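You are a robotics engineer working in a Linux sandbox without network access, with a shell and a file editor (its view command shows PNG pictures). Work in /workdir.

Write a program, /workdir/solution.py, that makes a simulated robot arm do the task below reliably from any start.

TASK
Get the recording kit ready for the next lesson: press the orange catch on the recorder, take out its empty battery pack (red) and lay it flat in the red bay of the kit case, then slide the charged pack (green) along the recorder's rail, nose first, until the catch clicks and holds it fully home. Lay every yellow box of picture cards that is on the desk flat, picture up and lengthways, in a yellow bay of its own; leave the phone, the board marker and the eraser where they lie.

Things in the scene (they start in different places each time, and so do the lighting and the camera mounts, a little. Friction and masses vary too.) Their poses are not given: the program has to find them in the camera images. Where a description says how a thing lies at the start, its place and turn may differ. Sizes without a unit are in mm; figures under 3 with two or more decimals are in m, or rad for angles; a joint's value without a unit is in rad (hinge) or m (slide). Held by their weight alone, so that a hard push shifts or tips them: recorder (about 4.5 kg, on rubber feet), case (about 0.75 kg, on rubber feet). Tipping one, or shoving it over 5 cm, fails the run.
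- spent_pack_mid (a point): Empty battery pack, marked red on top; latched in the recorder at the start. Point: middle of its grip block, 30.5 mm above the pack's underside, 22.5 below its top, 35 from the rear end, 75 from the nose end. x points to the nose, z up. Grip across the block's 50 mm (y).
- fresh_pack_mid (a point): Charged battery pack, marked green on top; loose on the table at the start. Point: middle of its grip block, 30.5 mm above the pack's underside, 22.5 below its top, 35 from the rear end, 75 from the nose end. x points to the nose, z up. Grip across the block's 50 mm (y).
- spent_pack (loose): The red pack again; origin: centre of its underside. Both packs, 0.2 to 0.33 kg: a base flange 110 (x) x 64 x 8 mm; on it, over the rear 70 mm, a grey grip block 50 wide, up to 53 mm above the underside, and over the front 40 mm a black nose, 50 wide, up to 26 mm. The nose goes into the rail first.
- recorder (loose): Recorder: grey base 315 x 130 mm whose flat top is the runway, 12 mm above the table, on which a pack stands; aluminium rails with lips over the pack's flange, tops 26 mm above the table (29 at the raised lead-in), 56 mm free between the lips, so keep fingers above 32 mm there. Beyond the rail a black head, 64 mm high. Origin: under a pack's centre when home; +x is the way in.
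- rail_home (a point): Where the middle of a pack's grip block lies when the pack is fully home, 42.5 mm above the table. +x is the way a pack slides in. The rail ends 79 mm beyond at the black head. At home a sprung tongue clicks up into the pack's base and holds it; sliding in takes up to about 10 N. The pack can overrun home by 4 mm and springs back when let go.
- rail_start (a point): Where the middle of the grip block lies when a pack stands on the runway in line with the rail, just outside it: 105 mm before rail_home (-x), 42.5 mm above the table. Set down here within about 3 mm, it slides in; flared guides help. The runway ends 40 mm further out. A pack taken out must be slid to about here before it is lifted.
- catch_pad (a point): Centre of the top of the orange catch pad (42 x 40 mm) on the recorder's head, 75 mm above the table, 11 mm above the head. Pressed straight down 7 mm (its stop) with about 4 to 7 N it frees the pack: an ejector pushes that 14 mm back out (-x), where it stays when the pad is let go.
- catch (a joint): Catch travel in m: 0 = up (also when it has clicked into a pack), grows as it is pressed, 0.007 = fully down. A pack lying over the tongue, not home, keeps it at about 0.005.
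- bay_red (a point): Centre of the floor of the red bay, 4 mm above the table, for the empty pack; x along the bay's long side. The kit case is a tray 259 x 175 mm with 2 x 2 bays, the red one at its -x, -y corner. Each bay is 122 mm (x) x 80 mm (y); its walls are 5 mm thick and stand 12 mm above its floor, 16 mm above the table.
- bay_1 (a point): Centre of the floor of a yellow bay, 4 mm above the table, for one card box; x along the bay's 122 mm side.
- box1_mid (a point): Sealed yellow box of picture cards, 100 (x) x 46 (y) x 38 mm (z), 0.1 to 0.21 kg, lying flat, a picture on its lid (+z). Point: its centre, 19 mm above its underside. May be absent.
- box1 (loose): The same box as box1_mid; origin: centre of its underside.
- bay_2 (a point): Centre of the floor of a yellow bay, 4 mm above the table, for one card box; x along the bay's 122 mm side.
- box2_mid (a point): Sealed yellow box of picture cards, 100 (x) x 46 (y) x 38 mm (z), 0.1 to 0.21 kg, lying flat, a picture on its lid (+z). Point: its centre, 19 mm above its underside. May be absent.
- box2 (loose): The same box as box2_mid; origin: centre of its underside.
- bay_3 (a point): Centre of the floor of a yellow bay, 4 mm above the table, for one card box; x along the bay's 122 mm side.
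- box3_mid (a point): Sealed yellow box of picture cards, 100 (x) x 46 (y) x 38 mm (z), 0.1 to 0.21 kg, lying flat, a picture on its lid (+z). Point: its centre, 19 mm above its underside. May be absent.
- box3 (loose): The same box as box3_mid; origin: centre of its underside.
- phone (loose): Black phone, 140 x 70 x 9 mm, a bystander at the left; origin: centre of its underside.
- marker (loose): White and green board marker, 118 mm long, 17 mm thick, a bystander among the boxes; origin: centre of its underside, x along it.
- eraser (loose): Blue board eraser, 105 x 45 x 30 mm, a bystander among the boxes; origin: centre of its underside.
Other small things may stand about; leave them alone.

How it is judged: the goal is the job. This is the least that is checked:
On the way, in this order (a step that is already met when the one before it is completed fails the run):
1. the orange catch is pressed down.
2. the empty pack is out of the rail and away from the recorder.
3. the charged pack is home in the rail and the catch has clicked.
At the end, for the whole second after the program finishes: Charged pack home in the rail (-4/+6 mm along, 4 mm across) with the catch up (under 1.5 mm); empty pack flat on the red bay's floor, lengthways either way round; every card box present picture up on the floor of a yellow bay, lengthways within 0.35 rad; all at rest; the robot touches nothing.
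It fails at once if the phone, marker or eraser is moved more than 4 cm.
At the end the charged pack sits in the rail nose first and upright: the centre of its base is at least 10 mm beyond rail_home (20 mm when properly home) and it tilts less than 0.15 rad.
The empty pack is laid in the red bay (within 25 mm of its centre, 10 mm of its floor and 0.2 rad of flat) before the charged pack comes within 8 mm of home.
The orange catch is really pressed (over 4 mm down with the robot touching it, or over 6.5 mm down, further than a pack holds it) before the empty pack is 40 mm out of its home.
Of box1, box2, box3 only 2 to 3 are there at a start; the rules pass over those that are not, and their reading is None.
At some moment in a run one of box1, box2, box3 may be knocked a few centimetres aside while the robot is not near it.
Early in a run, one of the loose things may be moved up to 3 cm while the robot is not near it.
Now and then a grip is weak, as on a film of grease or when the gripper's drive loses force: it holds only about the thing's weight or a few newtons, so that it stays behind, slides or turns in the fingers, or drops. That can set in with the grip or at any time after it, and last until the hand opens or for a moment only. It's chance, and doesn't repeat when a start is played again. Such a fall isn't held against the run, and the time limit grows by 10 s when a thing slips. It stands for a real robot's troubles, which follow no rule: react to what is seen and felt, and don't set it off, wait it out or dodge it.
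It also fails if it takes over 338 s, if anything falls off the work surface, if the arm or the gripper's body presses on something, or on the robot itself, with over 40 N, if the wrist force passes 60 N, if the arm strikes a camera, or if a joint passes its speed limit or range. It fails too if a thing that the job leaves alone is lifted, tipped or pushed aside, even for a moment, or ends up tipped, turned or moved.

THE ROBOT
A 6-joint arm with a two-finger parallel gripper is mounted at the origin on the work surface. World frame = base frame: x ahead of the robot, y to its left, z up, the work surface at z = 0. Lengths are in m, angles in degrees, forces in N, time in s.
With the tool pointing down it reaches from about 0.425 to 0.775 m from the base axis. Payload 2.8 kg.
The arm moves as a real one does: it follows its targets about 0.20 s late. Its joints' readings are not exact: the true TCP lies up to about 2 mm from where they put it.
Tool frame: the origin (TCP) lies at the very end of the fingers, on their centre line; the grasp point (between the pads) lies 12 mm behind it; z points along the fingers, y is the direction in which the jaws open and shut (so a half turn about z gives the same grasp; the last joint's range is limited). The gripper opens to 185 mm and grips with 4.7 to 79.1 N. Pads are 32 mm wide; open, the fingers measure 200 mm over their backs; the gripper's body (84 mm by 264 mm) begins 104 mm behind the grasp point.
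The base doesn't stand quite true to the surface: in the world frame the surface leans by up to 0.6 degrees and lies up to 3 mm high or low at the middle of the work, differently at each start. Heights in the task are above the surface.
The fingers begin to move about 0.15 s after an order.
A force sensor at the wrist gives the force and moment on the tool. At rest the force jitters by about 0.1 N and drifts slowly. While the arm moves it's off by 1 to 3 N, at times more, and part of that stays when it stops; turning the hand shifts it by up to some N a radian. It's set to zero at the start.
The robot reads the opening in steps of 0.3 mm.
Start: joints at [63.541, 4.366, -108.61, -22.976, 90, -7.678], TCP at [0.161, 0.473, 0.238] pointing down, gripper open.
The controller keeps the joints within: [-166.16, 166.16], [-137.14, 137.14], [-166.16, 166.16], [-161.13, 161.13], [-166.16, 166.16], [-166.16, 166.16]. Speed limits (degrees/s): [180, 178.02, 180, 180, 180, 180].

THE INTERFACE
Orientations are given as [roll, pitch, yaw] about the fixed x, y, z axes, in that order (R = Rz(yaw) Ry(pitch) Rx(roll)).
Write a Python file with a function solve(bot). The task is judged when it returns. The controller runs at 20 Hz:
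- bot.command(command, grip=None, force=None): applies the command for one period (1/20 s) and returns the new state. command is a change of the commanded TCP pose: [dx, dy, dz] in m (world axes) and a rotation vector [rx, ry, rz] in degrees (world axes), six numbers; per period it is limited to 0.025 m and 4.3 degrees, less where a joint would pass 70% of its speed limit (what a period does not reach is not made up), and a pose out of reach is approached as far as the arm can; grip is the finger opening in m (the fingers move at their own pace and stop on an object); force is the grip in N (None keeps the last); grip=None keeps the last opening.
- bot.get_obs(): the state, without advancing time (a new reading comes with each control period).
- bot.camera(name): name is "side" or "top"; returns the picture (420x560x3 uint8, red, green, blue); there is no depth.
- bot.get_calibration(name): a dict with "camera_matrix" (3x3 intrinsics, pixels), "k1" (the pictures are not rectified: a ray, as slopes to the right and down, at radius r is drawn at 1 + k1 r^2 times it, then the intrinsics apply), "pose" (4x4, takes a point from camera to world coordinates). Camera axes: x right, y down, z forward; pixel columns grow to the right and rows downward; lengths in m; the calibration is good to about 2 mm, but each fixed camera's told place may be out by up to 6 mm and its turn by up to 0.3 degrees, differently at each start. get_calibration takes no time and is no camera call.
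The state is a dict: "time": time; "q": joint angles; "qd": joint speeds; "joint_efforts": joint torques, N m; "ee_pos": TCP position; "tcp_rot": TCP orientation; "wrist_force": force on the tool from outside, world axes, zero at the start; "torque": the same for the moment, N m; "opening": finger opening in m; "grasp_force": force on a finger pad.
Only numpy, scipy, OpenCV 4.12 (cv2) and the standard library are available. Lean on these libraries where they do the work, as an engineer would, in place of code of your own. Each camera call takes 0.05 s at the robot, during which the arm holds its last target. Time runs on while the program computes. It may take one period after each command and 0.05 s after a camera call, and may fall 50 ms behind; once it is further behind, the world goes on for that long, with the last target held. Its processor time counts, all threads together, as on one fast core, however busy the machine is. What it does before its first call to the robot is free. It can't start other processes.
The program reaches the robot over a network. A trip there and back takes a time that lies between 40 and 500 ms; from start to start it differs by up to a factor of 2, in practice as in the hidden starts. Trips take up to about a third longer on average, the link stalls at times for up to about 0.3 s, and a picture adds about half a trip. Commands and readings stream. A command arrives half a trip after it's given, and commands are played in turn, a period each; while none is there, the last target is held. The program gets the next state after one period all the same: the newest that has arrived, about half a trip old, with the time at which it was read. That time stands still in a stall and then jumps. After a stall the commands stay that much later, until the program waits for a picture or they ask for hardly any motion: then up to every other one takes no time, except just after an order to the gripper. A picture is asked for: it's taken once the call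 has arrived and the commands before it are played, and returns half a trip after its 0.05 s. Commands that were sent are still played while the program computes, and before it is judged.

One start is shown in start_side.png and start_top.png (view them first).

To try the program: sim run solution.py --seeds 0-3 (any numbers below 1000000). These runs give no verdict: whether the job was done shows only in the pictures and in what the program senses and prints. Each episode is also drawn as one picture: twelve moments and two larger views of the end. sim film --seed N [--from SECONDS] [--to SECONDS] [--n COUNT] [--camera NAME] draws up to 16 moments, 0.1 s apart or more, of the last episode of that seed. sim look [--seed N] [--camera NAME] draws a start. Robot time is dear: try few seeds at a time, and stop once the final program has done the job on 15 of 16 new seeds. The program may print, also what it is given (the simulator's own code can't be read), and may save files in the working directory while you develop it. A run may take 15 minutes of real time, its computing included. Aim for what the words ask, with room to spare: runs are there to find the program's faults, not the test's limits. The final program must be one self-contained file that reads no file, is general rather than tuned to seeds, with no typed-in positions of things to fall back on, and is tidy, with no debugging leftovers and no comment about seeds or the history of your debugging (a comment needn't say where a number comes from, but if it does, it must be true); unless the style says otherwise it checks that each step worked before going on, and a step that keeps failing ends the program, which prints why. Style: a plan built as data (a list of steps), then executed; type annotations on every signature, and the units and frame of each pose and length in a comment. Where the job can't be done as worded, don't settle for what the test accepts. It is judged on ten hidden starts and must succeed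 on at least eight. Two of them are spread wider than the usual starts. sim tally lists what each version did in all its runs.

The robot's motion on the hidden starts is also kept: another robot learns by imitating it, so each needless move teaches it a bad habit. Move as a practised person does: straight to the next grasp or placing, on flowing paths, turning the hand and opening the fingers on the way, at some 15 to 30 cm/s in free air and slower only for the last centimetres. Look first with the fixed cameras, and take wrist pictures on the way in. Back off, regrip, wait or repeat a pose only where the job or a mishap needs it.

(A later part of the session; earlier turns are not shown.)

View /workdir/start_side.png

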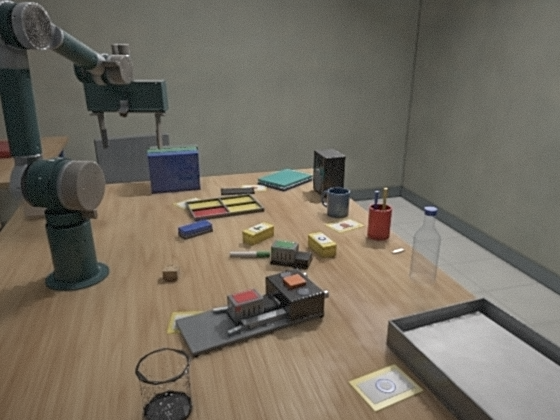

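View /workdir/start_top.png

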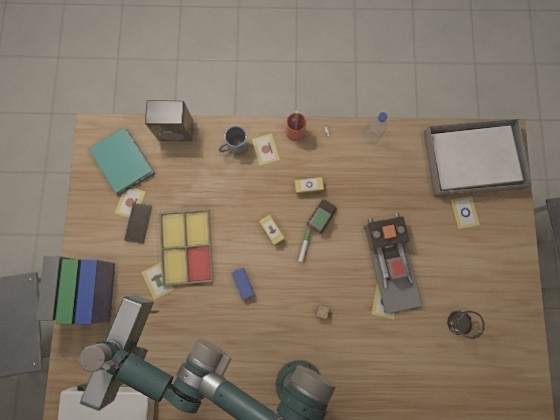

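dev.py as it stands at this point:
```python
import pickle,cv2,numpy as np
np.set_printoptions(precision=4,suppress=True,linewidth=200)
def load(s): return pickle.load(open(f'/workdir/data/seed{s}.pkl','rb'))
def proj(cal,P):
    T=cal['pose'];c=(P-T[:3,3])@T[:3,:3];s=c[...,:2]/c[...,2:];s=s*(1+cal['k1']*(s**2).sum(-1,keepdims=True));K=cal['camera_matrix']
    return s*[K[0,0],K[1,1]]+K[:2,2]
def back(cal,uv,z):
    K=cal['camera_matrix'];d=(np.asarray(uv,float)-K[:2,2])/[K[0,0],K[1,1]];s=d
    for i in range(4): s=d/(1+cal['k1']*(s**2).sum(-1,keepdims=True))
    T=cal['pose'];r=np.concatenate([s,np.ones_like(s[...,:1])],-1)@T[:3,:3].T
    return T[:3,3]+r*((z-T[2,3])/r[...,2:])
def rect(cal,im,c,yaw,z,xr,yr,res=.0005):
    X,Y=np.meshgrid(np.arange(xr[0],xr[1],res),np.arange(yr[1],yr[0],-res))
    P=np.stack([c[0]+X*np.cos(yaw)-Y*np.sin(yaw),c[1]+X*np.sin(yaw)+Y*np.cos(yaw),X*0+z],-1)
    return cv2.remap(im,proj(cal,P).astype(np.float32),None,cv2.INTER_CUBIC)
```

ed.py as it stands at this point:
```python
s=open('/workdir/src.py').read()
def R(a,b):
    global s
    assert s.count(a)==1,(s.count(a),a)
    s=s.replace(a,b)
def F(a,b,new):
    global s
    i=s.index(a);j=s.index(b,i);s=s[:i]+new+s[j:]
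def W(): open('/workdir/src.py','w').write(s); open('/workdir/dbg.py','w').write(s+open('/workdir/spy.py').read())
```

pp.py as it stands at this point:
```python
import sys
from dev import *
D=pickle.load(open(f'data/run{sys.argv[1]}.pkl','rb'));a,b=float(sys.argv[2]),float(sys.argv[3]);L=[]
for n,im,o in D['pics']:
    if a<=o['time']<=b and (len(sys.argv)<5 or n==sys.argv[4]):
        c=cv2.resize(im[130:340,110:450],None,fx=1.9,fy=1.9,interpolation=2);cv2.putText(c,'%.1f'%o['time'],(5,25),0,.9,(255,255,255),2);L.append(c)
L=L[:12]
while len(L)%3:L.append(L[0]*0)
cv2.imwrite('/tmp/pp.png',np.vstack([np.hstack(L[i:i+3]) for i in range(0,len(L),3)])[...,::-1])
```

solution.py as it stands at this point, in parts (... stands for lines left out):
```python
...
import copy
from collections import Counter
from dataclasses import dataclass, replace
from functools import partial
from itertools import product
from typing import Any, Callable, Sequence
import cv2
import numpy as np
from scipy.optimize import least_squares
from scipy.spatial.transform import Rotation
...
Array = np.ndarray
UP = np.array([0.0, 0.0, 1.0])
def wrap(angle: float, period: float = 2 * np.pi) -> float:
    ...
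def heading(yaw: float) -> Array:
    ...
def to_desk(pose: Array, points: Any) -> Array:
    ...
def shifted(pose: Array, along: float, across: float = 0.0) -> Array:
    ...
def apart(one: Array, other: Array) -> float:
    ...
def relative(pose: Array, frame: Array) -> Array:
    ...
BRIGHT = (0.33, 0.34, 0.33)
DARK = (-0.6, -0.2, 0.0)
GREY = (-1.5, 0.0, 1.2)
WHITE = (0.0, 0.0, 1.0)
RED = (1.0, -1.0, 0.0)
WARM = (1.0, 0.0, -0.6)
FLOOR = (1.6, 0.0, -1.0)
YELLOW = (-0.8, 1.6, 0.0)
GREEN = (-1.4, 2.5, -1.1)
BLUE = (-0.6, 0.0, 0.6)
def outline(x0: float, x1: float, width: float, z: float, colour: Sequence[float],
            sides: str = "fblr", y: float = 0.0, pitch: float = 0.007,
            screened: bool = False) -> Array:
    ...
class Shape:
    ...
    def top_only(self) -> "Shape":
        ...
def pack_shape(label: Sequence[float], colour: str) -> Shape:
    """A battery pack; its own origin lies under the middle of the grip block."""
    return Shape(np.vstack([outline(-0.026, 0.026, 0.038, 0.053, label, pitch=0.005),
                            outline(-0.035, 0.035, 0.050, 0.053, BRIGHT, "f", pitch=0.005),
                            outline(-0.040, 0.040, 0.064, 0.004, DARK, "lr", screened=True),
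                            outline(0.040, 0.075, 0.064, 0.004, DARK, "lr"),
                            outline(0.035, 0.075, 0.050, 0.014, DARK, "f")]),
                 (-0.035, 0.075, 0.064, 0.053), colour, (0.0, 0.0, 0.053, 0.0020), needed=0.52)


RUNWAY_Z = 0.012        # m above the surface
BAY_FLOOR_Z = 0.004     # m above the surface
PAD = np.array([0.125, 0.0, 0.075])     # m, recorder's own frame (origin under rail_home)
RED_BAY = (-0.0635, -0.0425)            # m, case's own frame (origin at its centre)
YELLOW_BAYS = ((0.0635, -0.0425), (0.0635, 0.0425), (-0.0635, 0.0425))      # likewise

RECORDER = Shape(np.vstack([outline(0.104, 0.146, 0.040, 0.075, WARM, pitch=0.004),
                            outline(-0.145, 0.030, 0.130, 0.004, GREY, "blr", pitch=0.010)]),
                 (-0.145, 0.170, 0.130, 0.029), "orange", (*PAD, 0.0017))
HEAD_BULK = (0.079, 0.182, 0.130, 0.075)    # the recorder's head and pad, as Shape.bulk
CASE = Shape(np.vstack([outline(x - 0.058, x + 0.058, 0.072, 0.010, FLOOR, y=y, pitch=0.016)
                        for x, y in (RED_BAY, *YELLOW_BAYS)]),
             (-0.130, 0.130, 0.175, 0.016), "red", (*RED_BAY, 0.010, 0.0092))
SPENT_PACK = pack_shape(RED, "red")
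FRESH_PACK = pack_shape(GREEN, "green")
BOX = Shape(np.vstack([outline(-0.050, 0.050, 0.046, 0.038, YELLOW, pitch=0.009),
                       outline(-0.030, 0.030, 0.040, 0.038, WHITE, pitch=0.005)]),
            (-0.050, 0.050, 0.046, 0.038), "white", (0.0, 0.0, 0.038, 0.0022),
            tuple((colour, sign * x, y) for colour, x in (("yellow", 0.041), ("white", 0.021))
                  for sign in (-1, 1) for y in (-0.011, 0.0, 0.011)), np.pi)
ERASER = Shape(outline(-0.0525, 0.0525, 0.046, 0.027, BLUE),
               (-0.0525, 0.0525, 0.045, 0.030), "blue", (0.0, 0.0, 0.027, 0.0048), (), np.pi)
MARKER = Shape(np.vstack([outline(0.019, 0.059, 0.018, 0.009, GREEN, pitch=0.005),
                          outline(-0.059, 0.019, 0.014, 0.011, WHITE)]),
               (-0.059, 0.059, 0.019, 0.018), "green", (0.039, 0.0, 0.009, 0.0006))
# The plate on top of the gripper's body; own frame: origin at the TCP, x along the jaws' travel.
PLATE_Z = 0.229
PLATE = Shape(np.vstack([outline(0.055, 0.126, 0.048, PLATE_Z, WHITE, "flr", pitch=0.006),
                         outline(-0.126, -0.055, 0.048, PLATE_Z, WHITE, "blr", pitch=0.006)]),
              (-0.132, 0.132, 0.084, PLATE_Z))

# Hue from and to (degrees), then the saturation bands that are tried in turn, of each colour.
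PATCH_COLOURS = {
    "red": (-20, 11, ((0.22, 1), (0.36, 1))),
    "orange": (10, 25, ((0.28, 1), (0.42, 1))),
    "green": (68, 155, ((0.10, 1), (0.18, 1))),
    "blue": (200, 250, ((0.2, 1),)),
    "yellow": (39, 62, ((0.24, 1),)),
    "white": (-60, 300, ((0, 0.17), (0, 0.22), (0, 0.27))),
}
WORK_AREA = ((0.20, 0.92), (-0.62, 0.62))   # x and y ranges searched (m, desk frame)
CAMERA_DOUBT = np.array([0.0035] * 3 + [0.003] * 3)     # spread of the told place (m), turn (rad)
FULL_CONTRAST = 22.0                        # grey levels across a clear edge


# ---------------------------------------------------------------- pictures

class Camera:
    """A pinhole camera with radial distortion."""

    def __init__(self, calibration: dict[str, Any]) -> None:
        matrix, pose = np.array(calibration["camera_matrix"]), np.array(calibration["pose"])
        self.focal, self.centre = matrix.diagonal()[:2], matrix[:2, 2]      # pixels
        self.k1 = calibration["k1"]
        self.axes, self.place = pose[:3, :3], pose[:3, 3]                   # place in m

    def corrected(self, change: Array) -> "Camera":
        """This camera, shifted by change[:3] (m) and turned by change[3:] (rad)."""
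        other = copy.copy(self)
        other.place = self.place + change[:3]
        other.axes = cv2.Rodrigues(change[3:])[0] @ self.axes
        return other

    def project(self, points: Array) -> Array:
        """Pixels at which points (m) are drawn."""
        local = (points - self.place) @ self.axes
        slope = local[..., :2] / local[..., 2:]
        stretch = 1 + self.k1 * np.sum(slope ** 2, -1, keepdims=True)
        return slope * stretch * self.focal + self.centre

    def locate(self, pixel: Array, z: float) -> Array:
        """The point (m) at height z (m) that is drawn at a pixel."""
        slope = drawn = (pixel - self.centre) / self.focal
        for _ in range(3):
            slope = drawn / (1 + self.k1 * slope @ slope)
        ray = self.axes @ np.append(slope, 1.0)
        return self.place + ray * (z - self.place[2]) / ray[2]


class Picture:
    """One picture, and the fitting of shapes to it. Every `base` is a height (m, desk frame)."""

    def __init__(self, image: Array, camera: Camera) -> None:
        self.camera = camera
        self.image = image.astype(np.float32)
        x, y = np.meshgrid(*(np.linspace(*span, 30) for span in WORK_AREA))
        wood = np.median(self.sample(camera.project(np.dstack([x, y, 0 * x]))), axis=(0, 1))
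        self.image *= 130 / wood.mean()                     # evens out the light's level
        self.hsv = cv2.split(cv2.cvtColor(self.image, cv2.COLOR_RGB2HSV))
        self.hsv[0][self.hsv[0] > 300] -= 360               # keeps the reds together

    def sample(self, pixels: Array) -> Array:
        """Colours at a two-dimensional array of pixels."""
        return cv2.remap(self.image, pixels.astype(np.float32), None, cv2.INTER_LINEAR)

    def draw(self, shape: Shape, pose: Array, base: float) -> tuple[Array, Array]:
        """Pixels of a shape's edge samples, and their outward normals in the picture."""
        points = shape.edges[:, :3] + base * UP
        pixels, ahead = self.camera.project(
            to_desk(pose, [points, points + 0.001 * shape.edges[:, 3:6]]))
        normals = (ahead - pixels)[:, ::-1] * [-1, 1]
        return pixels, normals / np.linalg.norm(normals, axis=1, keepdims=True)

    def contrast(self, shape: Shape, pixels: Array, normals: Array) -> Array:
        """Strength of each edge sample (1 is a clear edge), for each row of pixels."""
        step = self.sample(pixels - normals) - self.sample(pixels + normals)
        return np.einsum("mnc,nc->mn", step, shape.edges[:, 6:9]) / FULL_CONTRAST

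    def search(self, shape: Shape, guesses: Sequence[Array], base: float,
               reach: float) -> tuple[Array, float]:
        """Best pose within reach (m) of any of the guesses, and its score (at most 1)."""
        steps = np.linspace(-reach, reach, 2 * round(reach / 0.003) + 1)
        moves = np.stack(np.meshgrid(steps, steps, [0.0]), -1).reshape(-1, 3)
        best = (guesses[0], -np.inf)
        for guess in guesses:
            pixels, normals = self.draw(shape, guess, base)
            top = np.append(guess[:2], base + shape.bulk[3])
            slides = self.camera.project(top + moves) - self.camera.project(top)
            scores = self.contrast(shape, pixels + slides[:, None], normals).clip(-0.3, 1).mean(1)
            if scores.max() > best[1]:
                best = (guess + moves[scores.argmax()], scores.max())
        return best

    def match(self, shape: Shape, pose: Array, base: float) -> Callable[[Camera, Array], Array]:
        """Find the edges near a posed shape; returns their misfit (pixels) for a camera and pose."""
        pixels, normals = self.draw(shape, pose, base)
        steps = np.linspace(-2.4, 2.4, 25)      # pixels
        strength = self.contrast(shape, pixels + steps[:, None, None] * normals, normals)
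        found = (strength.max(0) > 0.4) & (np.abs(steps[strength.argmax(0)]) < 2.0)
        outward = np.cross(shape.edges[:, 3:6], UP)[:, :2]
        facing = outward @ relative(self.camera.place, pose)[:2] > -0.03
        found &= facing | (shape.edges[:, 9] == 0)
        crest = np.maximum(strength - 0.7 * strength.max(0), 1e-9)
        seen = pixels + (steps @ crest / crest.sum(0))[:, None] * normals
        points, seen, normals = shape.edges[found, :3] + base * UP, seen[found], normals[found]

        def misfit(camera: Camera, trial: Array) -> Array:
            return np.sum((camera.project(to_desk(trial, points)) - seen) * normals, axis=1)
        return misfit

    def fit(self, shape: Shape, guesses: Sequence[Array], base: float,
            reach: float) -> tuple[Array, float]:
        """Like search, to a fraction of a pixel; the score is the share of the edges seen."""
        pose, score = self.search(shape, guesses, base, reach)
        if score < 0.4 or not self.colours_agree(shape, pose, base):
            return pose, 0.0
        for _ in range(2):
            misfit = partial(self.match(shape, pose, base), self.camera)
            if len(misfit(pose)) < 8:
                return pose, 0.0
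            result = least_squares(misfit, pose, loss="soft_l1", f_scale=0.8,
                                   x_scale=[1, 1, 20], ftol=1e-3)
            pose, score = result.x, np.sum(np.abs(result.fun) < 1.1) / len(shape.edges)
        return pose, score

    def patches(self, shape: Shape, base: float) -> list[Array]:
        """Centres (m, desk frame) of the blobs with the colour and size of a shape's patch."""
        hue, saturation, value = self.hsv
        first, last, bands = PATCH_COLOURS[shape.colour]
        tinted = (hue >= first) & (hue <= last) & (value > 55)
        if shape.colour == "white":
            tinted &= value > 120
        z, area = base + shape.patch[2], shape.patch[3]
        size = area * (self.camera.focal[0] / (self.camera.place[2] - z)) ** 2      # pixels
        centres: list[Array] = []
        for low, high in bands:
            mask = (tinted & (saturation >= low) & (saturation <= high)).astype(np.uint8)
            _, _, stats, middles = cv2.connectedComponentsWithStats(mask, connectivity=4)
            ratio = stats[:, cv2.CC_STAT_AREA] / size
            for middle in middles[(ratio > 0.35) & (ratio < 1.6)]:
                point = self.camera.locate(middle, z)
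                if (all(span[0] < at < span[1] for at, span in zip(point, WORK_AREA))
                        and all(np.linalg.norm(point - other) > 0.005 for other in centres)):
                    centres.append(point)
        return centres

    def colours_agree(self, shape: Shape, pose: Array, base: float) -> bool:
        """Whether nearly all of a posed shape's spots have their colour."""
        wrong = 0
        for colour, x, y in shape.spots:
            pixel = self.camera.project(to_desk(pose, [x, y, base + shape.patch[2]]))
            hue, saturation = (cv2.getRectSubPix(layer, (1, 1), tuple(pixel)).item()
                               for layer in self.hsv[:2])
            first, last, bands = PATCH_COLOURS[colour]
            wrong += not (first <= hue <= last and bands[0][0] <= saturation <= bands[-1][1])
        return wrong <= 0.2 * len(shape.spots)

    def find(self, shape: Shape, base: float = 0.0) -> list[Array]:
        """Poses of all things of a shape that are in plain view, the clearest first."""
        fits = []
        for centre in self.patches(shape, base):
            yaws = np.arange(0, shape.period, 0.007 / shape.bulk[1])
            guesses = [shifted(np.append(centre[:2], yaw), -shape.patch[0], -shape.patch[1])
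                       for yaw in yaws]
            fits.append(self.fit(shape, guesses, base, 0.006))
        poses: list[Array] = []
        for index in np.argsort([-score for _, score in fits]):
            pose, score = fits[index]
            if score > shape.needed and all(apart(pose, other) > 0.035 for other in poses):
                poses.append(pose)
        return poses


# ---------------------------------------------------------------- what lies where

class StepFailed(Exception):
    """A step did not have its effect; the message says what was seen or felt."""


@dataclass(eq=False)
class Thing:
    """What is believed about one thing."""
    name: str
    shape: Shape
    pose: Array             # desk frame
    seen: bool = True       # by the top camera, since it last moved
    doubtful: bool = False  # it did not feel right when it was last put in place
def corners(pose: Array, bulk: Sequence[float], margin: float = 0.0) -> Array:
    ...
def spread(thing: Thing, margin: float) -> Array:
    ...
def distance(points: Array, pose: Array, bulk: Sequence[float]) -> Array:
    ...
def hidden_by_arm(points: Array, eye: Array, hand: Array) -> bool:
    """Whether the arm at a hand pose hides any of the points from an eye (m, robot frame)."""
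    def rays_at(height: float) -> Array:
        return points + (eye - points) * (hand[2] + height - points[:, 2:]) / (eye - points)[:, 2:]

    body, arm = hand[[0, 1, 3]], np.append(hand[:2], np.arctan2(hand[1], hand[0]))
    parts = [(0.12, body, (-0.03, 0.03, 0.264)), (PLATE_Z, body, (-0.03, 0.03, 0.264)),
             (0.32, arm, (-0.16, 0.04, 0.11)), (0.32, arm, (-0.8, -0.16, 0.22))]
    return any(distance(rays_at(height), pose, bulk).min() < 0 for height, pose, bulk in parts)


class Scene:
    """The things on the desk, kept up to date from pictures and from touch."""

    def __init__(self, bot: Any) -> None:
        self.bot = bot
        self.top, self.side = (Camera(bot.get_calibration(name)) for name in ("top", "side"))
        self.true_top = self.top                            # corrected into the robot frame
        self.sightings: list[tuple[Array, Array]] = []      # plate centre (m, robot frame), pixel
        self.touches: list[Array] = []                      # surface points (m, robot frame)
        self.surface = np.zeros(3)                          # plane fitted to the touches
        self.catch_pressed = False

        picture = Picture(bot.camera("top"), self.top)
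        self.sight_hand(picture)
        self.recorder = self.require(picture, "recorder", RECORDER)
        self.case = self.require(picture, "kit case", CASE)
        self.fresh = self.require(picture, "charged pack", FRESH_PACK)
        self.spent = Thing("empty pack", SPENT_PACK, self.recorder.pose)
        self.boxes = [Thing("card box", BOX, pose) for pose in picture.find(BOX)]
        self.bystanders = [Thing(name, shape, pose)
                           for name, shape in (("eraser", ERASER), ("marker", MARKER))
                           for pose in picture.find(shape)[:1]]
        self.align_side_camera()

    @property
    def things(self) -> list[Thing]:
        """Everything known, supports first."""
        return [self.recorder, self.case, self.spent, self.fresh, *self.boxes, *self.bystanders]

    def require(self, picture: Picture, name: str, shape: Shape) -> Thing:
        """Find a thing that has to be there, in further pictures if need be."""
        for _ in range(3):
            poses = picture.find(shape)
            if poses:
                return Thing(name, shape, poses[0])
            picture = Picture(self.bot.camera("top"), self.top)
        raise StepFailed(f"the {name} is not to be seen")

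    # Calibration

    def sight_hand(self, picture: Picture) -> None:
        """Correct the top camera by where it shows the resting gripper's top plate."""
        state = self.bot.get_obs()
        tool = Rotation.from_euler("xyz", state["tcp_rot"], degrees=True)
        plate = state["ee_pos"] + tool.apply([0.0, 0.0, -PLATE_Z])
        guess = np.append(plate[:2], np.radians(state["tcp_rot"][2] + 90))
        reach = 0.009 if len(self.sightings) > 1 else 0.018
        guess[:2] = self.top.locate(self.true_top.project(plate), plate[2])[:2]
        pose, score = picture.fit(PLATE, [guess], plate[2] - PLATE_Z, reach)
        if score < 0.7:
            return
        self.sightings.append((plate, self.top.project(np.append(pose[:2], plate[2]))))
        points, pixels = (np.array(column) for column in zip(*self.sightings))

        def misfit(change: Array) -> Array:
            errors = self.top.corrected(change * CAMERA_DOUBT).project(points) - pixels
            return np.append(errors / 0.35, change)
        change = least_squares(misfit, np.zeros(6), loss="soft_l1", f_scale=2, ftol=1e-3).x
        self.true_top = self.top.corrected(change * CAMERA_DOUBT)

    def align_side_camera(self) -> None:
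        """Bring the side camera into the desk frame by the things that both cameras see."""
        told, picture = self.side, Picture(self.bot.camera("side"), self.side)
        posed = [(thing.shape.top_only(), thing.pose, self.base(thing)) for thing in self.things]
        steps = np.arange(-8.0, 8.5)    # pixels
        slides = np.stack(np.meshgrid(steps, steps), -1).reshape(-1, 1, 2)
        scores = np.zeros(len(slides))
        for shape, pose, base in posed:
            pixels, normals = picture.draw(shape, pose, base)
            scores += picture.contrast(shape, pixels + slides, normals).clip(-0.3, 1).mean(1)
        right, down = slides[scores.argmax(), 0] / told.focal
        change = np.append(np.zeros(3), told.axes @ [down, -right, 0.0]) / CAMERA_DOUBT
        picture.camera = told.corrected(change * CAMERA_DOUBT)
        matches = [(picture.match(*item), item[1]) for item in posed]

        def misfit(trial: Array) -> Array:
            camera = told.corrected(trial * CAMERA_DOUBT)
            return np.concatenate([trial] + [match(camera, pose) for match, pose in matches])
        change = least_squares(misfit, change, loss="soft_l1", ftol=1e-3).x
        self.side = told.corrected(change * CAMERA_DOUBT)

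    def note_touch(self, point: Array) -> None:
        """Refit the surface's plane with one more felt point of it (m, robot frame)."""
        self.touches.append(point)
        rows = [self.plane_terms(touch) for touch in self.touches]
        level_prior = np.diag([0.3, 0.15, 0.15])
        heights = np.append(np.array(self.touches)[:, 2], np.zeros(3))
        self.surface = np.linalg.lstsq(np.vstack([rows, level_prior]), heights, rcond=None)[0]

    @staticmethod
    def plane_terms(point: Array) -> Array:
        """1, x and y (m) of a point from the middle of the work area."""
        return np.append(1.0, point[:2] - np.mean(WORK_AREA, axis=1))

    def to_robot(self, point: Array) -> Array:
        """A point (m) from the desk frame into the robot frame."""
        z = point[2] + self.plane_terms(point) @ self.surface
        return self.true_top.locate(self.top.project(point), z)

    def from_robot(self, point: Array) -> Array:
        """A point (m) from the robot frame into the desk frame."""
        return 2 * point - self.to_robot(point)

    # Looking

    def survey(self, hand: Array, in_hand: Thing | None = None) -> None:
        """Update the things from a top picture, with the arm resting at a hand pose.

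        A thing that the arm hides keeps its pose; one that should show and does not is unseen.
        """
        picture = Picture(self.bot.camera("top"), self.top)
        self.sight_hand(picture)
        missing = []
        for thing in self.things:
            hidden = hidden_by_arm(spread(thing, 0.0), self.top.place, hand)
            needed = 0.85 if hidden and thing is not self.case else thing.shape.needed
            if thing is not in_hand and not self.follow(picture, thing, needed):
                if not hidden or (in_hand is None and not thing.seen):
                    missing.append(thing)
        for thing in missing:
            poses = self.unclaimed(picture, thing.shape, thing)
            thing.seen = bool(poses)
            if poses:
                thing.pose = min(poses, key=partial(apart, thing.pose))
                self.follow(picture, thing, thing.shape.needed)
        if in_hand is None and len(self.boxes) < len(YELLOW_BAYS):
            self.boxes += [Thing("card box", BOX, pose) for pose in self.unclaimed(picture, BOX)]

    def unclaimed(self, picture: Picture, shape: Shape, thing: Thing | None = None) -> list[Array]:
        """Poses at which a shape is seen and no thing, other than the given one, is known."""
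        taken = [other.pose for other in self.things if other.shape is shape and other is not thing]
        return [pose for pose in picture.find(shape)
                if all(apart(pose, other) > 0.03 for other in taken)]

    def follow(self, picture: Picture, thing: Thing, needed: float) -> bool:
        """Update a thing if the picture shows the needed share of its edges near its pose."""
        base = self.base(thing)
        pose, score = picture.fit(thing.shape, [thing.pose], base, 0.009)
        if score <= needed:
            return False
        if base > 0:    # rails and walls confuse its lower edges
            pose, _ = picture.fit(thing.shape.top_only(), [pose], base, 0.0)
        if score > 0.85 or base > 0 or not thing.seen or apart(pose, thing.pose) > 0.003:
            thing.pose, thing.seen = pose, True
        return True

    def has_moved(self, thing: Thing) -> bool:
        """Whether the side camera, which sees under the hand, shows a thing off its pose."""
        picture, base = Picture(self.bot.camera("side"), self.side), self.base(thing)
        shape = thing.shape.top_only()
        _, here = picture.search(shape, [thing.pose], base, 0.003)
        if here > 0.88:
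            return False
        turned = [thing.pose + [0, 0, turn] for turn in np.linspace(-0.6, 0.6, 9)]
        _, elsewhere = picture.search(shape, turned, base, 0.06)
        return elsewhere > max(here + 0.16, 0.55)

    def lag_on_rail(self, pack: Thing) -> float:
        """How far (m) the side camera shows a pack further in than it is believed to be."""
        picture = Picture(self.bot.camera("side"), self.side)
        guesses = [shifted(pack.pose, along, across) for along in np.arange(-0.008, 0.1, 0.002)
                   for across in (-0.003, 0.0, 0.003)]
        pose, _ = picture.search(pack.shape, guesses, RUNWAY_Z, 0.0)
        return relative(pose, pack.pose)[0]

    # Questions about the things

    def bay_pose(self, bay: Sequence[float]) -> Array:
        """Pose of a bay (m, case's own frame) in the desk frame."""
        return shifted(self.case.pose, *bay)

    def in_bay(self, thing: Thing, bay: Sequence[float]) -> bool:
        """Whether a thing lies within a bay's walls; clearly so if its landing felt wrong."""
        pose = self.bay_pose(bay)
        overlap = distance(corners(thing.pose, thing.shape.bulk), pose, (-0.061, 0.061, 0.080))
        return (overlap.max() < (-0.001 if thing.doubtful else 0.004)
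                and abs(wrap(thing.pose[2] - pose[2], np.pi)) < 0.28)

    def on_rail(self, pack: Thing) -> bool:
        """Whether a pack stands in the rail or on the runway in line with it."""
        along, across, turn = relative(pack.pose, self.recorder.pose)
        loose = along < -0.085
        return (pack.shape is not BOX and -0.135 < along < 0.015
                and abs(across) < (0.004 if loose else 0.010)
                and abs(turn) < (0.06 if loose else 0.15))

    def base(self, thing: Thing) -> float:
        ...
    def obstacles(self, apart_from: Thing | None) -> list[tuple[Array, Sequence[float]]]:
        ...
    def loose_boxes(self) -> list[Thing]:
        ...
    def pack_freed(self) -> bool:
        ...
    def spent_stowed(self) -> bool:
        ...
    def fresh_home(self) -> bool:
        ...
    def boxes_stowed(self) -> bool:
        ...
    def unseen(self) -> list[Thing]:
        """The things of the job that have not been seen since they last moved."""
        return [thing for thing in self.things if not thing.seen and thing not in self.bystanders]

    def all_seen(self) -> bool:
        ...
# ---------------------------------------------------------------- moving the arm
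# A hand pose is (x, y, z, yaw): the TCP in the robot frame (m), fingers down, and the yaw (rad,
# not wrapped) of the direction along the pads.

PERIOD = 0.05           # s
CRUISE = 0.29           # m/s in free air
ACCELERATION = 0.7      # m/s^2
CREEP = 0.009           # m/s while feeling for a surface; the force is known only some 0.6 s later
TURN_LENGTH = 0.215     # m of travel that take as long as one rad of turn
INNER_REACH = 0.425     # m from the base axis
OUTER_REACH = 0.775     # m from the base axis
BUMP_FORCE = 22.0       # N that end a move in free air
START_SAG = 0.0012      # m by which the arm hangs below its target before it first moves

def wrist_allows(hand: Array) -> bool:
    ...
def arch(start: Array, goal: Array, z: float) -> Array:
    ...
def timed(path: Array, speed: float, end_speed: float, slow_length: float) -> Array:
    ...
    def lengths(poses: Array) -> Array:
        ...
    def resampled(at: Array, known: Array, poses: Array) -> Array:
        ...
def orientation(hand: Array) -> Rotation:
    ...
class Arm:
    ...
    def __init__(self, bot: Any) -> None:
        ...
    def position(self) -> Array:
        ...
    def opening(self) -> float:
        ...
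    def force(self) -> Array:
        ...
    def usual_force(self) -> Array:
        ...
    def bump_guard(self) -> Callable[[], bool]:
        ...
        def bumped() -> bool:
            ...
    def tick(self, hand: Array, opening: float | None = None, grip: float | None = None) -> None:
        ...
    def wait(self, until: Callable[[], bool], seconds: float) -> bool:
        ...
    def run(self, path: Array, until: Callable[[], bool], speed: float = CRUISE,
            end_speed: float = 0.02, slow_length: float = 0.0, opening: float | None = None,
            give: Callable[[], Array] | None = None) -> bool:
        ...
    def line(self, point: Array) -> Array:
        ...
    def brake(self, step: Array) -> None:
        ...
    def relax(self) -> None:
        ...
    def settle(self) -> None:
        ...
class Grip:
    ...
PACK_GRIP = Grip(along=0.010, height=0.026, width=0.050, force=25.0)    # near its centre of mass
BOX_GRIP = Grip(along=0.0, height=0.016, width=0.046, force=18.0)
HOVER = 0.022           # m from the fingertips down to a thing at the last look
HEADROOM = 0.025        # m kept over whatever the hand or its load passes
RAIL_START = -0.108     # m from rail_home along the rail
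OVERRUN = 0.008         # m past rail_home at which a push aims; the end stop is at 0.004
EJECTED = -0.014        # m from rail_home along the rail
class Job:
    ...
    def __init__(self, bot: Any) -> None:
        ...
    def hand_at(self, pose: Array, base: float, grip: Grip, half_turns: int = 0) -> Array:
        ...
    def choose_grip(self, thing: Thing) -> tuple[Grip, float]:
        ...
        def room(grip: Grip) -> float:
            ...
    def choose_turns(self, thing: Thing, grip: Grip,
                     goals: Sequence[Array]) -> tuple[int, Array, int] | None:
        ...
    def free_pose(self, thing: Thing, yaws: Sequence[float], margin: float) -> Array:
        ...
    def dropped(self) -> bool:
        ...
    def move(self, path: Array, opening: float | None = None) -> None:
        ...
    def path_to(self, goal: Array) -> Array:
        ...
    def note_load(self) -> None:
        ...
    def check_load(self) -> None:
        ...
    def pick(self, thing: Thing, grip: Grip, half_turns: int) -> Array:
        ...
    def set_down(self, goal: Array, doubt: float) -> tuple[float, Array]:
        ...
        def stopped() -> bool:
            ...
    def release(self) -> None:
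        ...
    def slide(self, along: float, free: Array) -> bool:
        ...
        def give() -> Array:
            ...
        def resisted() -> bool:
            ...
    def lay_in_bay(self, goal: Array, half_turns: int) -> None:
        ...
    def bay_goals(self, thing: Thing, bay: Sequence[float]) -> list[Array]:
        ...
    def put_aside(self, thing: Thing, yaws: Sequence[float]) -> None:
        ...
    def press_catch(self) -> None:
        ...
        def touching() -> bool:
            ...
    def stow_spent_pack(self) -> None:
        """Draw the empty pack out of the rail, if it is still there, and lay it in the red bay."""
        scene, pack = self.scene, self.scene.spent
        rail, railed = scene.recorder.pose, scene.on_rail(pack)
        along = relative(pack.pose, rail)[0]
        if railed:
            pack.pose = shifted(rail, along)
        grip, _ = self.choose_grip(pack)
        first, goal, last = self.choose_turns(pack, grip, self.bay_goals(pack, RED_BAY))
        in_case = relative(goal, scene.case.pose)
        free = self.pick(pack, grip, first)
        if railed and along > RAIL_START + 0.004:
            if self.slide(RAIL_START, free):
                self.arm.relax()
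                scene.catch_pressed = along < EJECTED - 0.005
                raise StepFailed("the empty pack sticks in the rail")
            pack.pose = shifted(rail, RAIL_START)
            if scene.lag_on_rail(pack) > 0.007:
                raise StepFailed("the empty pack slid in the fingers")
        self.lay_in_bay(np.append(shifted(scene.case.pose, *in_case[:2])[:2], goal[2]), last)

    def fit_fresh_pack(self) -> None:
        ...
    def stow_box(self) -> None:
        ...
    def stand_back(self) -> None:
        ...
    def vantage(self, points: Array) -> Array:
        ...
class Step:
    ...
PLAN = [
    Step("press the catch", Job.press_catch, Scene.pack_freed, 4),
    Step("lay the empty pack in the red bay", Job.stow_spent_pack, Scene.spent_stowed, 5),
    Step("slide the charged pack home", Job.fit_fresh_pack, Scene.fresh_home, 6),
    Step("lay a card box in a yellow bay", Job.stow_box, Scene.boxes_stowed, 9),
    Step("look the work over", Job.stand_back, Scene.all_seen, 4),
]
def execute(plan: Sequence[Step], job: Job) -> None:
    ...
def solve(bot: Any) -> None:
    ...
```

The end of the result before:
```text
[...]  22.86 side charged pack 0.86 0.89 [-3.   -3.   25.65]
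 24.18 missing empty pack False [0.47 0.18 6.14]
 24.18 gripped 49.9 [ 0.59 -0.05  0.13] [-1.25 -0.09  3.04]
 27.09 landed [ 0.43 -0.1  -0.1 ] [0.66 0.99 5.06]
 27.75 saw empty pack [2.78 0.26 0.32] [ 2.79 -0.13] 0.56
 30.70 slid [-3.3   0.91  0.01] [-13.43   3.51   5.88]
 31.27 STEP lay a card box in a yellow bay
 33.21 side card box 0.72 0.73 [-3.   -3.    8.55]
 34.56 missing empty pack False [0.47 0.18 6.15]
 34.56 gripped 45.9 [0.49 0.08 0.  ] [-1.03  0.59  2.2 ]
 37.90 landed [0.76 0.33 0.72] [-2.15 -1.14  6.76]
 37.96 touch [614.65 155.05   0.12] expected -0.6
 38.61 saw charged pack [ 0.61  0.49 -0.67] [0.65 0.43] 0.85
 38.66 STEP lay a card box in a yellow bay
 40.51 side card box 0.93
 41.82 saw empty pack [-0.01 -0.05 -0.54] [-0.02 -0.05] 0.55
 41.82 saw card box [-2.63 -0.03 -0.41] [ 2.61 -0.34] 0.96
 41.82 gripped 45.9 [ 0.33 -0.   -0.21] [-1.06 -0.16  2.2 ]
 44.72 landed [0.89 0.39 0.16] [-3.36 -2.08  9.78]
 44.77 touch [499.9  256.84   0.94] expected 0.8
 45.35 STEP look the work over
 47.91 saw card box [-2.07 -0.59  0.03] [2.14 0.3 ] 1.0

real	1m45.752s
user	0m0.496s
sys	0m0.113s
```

```bash
cd /workdir; cat > crop.py <<'E'
from dev import *
def pic(s,t):
    D=pickle.load(open(f'/workdir/data/run{s}.pkl','rb'));n,im,o=min(D['pics'],key=lambda p:abs(p[2]['time']-t));return D['cal'][n],im,o
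def crop(s,t,P=None,h=45):
    cal,im,o=pic(s,t);u=proj(cal,o['ee_pos'] if P is None else np.array(P)).astype(int)
    c=cv2.resize(im[u[1]-h:u[1]+h,u[0]-h:u[0]+h],(480,480),interpolation=2);cv2.putText(c,f'{s} {t}',(5,20),0,.7,(255,255,255),2);return c
def show(L,n=4):
    while len(L)%n:L.append(L[0]*0)
    cv2.imwrite('/tmp/pp.png',np.vstack([np.hstack(L[i:i+n]) for i in range(0,len(L),n)])[...,::-1])
E
python3 -c "
from crop import *
show([crop(2,9.3),crop(3,10.8),crop(4,8.8),crop(5,11.4),crop(2,53.6,(.54,-.33,0)),crop(3,54.3,(.58,.25,0)),crop(4,41,(.45,-.39,0)),crop(5,24.2,(.55,.2,0))])"
```

View /tmp/pp.png

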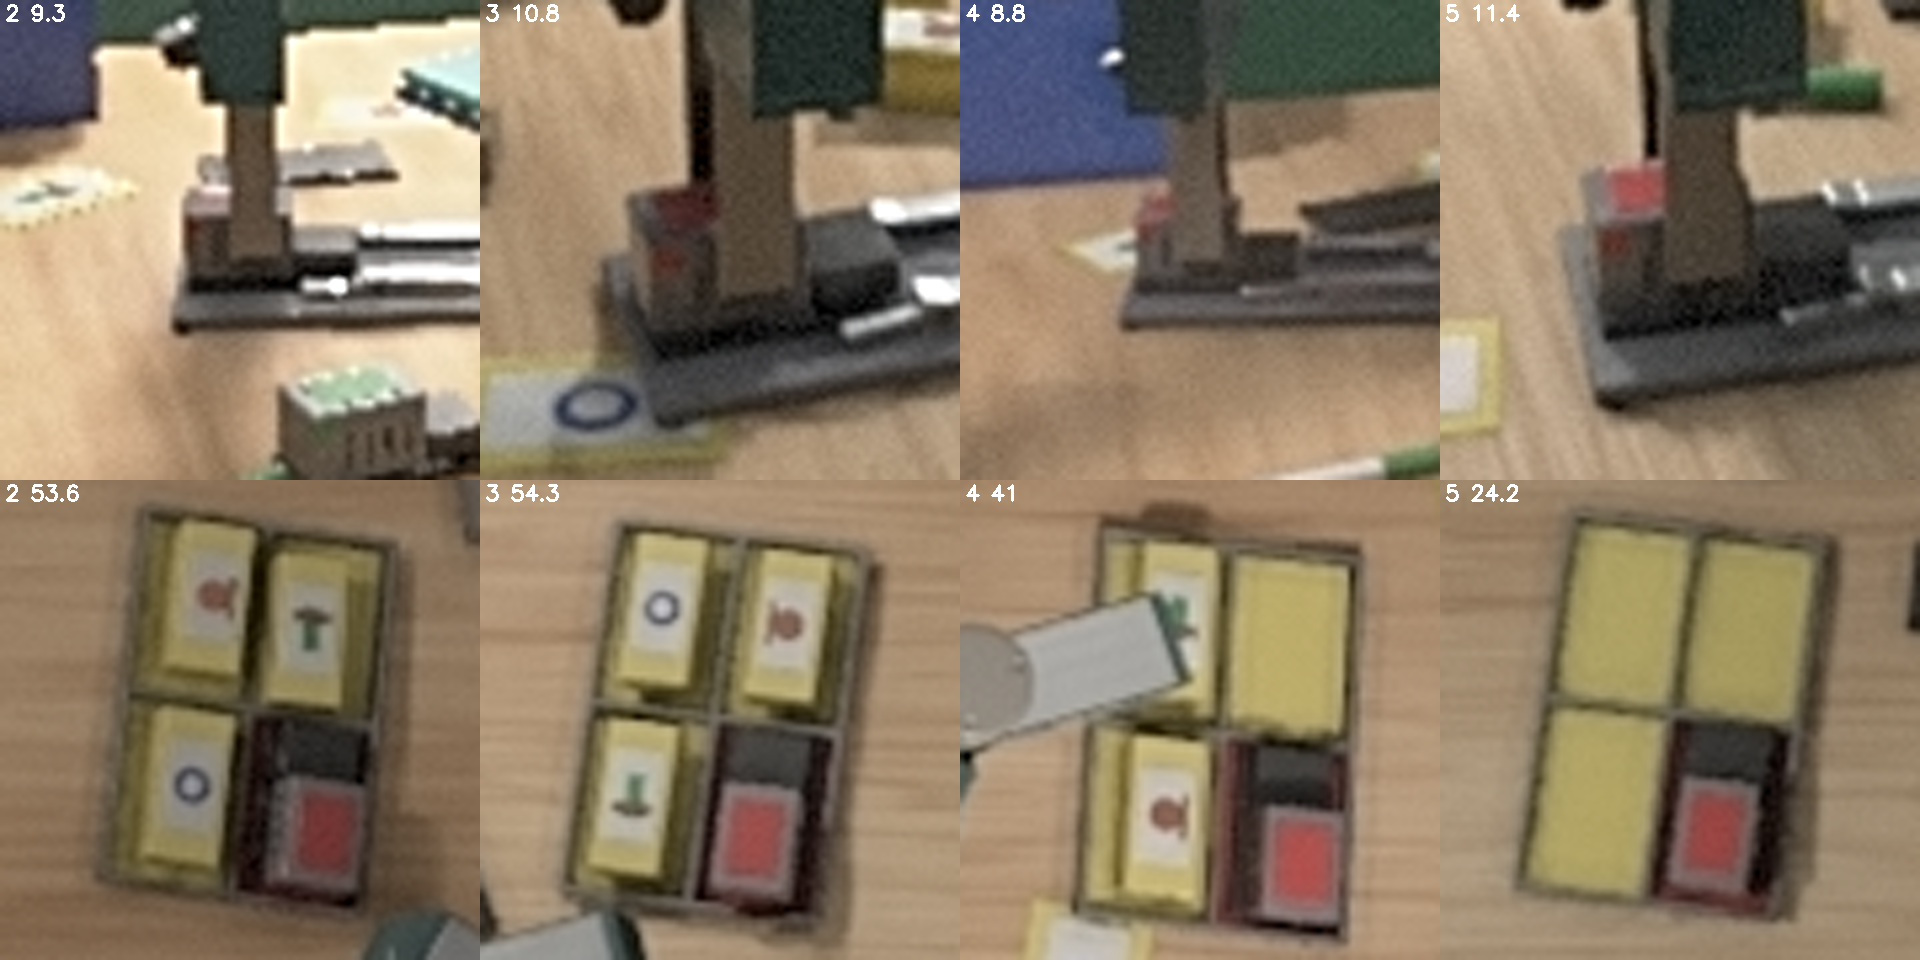

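```bash
cd /workdir; python3 - <<'E'
from ed import *
F("    def lag_on_rail","    # Questions",'''    def stayed_behind(self, pack: Thing) -> bool:
        """Whether the side camera fails to show a drawn pack's rear end where the hand took it."""
        picture = Picture(self.bot.camera("side"), self.side)
        side = -np.sign(relative(self.side.place, pack.pose)[:2].prod())    # corner on the skyline
        lags = np.arange(-0.010, 0.020, 0.001)
        corner = to_desk(pack.pose, [[[pack.shape.bulk[0] + lag, -0.025 * side, RUNWAY_Z + z]
                                      for z in np.linspace(0.025, 0.047, 8)] for lag in lags])
        light = picture.sample(self.side.project(corner)).mean(axis=(1, 2))
        fall = light[:-4] - light[4:]
        LOG("lag %.1f %.0f" % (lags[2 + fall.argmax()] * 1e3, fall.max()))  #DBG
        return fall.max() < 10 or fall[lags[2:-2] < 0.0045].max() < 0.8 * fall.max()

''')
R("scene.lag_on_rail(pack) > 0.007","scene.stayed_behind(pack)")
R('''            pack.pose = shifted(rail, RAIL_START)
''','''            self.arm.wait(lambda: apart(self.arm.position, self.arm.hand) < 0.015, 0.5)
            pack.pose = shifted(rail, RAIL_START)
''')
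F('''        """Whether a thing lies within a bay's''',"    def on_rail",'''        """Whether a thing lies on a bay's floor.

        From above, one propped on a wall looks much the same. So it must have been felt to reach
        the floor, unless it is a box in the very middle.
        """
        pose = self.bay_pose(bay)
        along, across, turn = relative(thing.pose, pose)
        if thing.doubtful:
            return thing.shape is BOX and np.hypot(along, across) < 0.005 and abs(np.sin(turn)) < 0.1
        overlap = distance(corners(thing.pose, thing.shape.bulk), pose, (-0.061, 0.061, 0.080))
        return overlap.max() < 0.009 and abs(np.sin(turn)) < 0.28

''')
R("doubtful: bool = False  # it did not feel right when it was last put in place","doubtful: bool = False  # it left the fingers without having been felt to stand")
R('''(0.0, 0.0, 0.053, 0.0020), needed=0.52)''','''(0.0, 0.0, 0.053, 0.0020),
                 tuple((colour, x, y) for x in (-0.016, 0.0, 0.016) for y in (-0.009, 0.009)),
                 needed=0.48)''')
R('''        pose, score = picture.fit(thing.shape, [thing.pose], base, 0.009)
        if score <= needed:
            return False
        if base > 0:    # rails and walls confuse its lower edges
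            pose, _ = picture.fit(thing.shape.top_only(), [pose], base, 0.0)
''','''        shape = thing.shape.top_only() if base > 0 else thing.shape     # walls hide the rest
        pose, score = picture.fit(shape, [thing.pose], base, 0.009)
        if score <= needed:
            return False
''')
R('''        if score > 0.85 or base > 0 or not thing.seen or apart(pose, thing.pose) > 0.003:''','''        if not thing.seen or apart(pose, thing.pose) > (0.0015 if score > 0.85 else 0.004):''')
R("if not thing.seen and thing not in self.bystanders]","\n                if not thing.seen and thing not in (self.case, *self.bystanders)]")
R("CREEP = 0.009","CREEP = 0.007")
import ed; ed.s=ed.s.replace("in self.things \n","in self.things\n")
W()
E
cat > /tmp/r.py <<'E'
import sys;sys.path.insert(0,'/workdir')
from dev import *
import dbg
from dbg import *
dbg.LOG=lambda *a:None
class B:
    def __init__(s,D):s.D=D;s.i=0
    def get_obs(s):return s.D['pics'][max(s.i-1,0)][2]
    def get_calibration(s,n):return s.D['cal'][n]
    def camera(s,n):s.i+=1;return s.D['pics'][s.i-1][1]
def sc(s):
    D=pickle.load(open(f'/workdir/data/run{s}.pkl','rb'));return D,Scene(B(D))
if __name__=='__main__':
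  for s in (1,2,3,4,5):
    D,S=sc(s);S.bot.i=5;S.spent.pose=shifted(S.recorder.pose,RAIL_START);dbg.LOG=print;print(s,S.stayed_behind(S.spent));dbg.LOG=lambda *a:None
    f=np.array([np.linalg.norm(l[2]['wrist_force']) for l in D['log']]);print(' peak',f.max(),D['log'][f.argmax()][2]['time'])
    for n,im,o in D['pics'][-2:]:
        P=Picture(im,S.top)
        for b in YELLOW_BAYS:
            g=S.bay_pose(b);p,q=P.fit(replace(BOX,spots=()),[g],.004,.02)
            if q>.4:
              h=np.array([[cv2.getRectSubPix(l,(1,1),tuple(P.camera.project(to_desk(p,[x,y,.042])))).item() for l in P.hsv] for c,x,y in BOX.spots])
              print('  ',round(q,2),P.colours_agree(BOX,p,.004),relative(p,g)*[1e3,1e3,57],h[:6,0].round(),h[:,1],h[6:,2].min().round())
        g=shifted(S.bay_pose(RED_BAY),-.02);p,q=P.fit(SPENT_PACK.top_only(),[g],.004,.009);print('   pack',q,relative(p,g)*[1e3,1e3,57])
E
python3 /tmp/r.py
```

```text
lag 5.0 37
1 False
 peak 37.63197389125239 24.325
   0.57 True [ 3.8   5.28 -9.44] [50. 49. 49. 49. 49. 50.] [0.31 0.35 0.37 0.34 0.32 0.26 0.04 0.04 0.05 0.05 0.04 0.03] 150.0
   0.75 True [1.66 4.15 2.01] [49. 49. 48. 79. 53. 49.] [0.38 0.38 0.38 0.14 0.25 0.36 0.12 0.09 0.15 0.03 0.09 0.13] 84.0
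   0.69 True [2.58 2.93 0.23] [48. 48. 49. 48. 48. 48.] [0.38 0.39 0.38 0.36 0.36 0.37 0.13 0.11 0.15 0.11 0.09 0.14] 193.0
   pack 1.0 [3.34 2.22 0.2 ]
   0.89 True [ 1.65 -0.03  0.46] [48. 49. 48. 49. 49. 49.] [0.38 0.39 0.38 0.36 0.36 0.37 0.15 0.11 0.15 0.14 0.11 0.15] 188.0
   0.94 True [ 1.6   2.81 -0.05] [49. 49. 48. 49. 49. 48.] [0.38 0.38 0.38 0.36 0.36 0.36 0.12 0.09 0.14 0.12 0.07 0.13] 185.0
   0.74 True [2.6  2.83 0.08] [49. 49. 49. 49. 49. 48.] [0.38 0.38 0.38 0.36 0.36 0.36 0.13 0.11 0.15 0.11 0.09 0.14] 196.0
   pack 1.0 [3.23 2.3  0.2 ]
lag 7.0 81
2 True
 peak 27.88374535402492 25.85
   0.44 False [-13.9   17.72   0.13] [30. 30. 28. 20. 16. 14.] [0.29 0.28 0.33 0.5  0.65 0.63 0.2  0.25 0.29 0.11 0.15 0.19] 57.0
   pack 0.0 [ 4.21 -8.5   0.  ]
   0.68 True [-8.35 19.58  2.95] [48. 48. 47. 48. 48. 47.] [0.39 0.4  0.4  0.41 0.41 0.4  0.12 0.1  0.17 0.13 0.12 0.19] 154.0
   0.54 True [3.14 0.44 0.13] [48. 48. 47. 47. 47. 47.] [0.41 0.41 0.41 0.38 0.38 0.39 0.15 0.12 0.19 0.15 0.13 0.19] 159.0
   0.6 True [-12.39   6.87  -1.91] [45. 43. 42. 48. 46. 48.] [0.5  0.52 0.41 0.15 0.17 0.25 0.04 0.04 0.04 0.03 0.03 0.03] 103.0
   pack 0.0 [2.15 6.35 0.  ]
lag 7.0 42
3 True
 peak 29.300282217058434 7.3917
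   0.93 True [2.15 1.01 0.43] [48. 48. 49. 48. 48. 48.] [0.36 0.37 0.37 0.36 0.36 0.36 0.13 0.1  0.14 0.14 0.1  0.14] 185.0
   1.0 True [ 2.83  0.76 -0.3 ] [48. 49. 48. 48. 48. 48.] [0.36 0.36 0.38 0.35 0.35 0.35 0.11 0.08 0.12 0.13 0.08 0.12] 184.0
   0.99 True [ 2.45  1.35 -0.17] [49. 48. 48. 49. 49. 49.] [0.37 0.38 0.38 0.36 0.37 0.36 0.12 0.09 0.13 0.13 0.09 0.13] 184.0
   pack 1.0 [3.03 1.31 0.12]
   0.93 True [2.22 1.   0.32] [49. 49. 48. 49. 49. 48.] [0.36 0.37 0.37 0.37 0.36 0.36 0.13 0.1  0.14 0.14 0.1  0.14] 183.0
   1.0 True [ 2.87  0.84 -0.39] [49. 49. 48. 48. 48. 48.] [0.36 0.37 0.38 0.35 0.35 0.35 0.12 0.07 0.12 0.13 0.08 0.12] 183.0
   0.99 True [ 2.47  1.3  -0.06] [48. 49. 49. 49. 49. 49.] [0.37 0.37 0.37 0.36 0.37 0.36 0.13 0.09 0.13 0.13 0.09 0.13] 184.0
   pack 1.0 [3.04 1.39 0.41]
lag 7.0 54
4 True
 peak 26.06536276502462 21.4667
   0.94 True [ 2.86 -2.21 -0.55] [48. 48. 48. 47. 48. 48.] [0.41 0.4  0.41 0.37 0.37 0.39 0.15 0.11 0.15 0.13 0.09 0.13] 129.0
   pack 0.0 [-8.96 -0.88  0.  ]
   0.65 True [ 2.58 -4.54  0.74] [49. 53. 49. 48. 48. 47.] [0.31 0.23 0.07 0.35 0.36 0.36 0.14 0.06 0.02 0.14 0.08 0.08] 114.0
   0.85 True [ 0.56 -2.8  -0.22] [48. 48. 48. 48. 48. 48.] [0.4  0.39 0.39 0.36 0.37 0.36 0.15 0.1  0.13 0.15 0.1  0.12] 202.0
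   pack 1.0 [ 0.28 -1.63 -0.57]
lag 9.0 27
5 True
 peak 24.33361127782437 30.8083
   1.0 True [ 4.11  0.83 -0.11] [50. 50. 49. 49. 49. 49.] [0.39 0.4  0.39 0.35 0.36 0.36 0.15 0.11 0.15 0.15 0.12 0.16] 167.0
   0.43 False [-0.59 11.   -0.42] [49. 49. 50. 50. 50. 50.] [0.43 0.43 0.43 0.42 0.41 0.4  0.44 0.43 0.42 0.44 0.42 0.41] 166.0
   pack 0.0 [2.97 0.42 0.  ]
   1.0 True [ 3.89  0.77 -0.52] [50. 49. 50. 49. 49. 49.] [0.38 0.4  0.39 0.36 0.36 0.36 0.15 0.11 0.15 0.15 0.12 0.15] 186.0
   0.42 False [-14.11  10.69   0.41] [50. 50. 50. 50. 50. 50.] [0.39 0.39 0.37 0.43 0.43 0.42 0.43 0.43 0.41 0.43 0.43 0.42] 175.0
   1.0 True [ 3.24  1.26 -0.01] [49. 49. 49. 50. 50. 49.] [0.39 0.39 0.39 0.36 0.37 0.37 0.14 0.1  0.14 0.13 0.09 0.13] 189.0
   pack 1.0 [ 3.63  0.78 -0.11]
```

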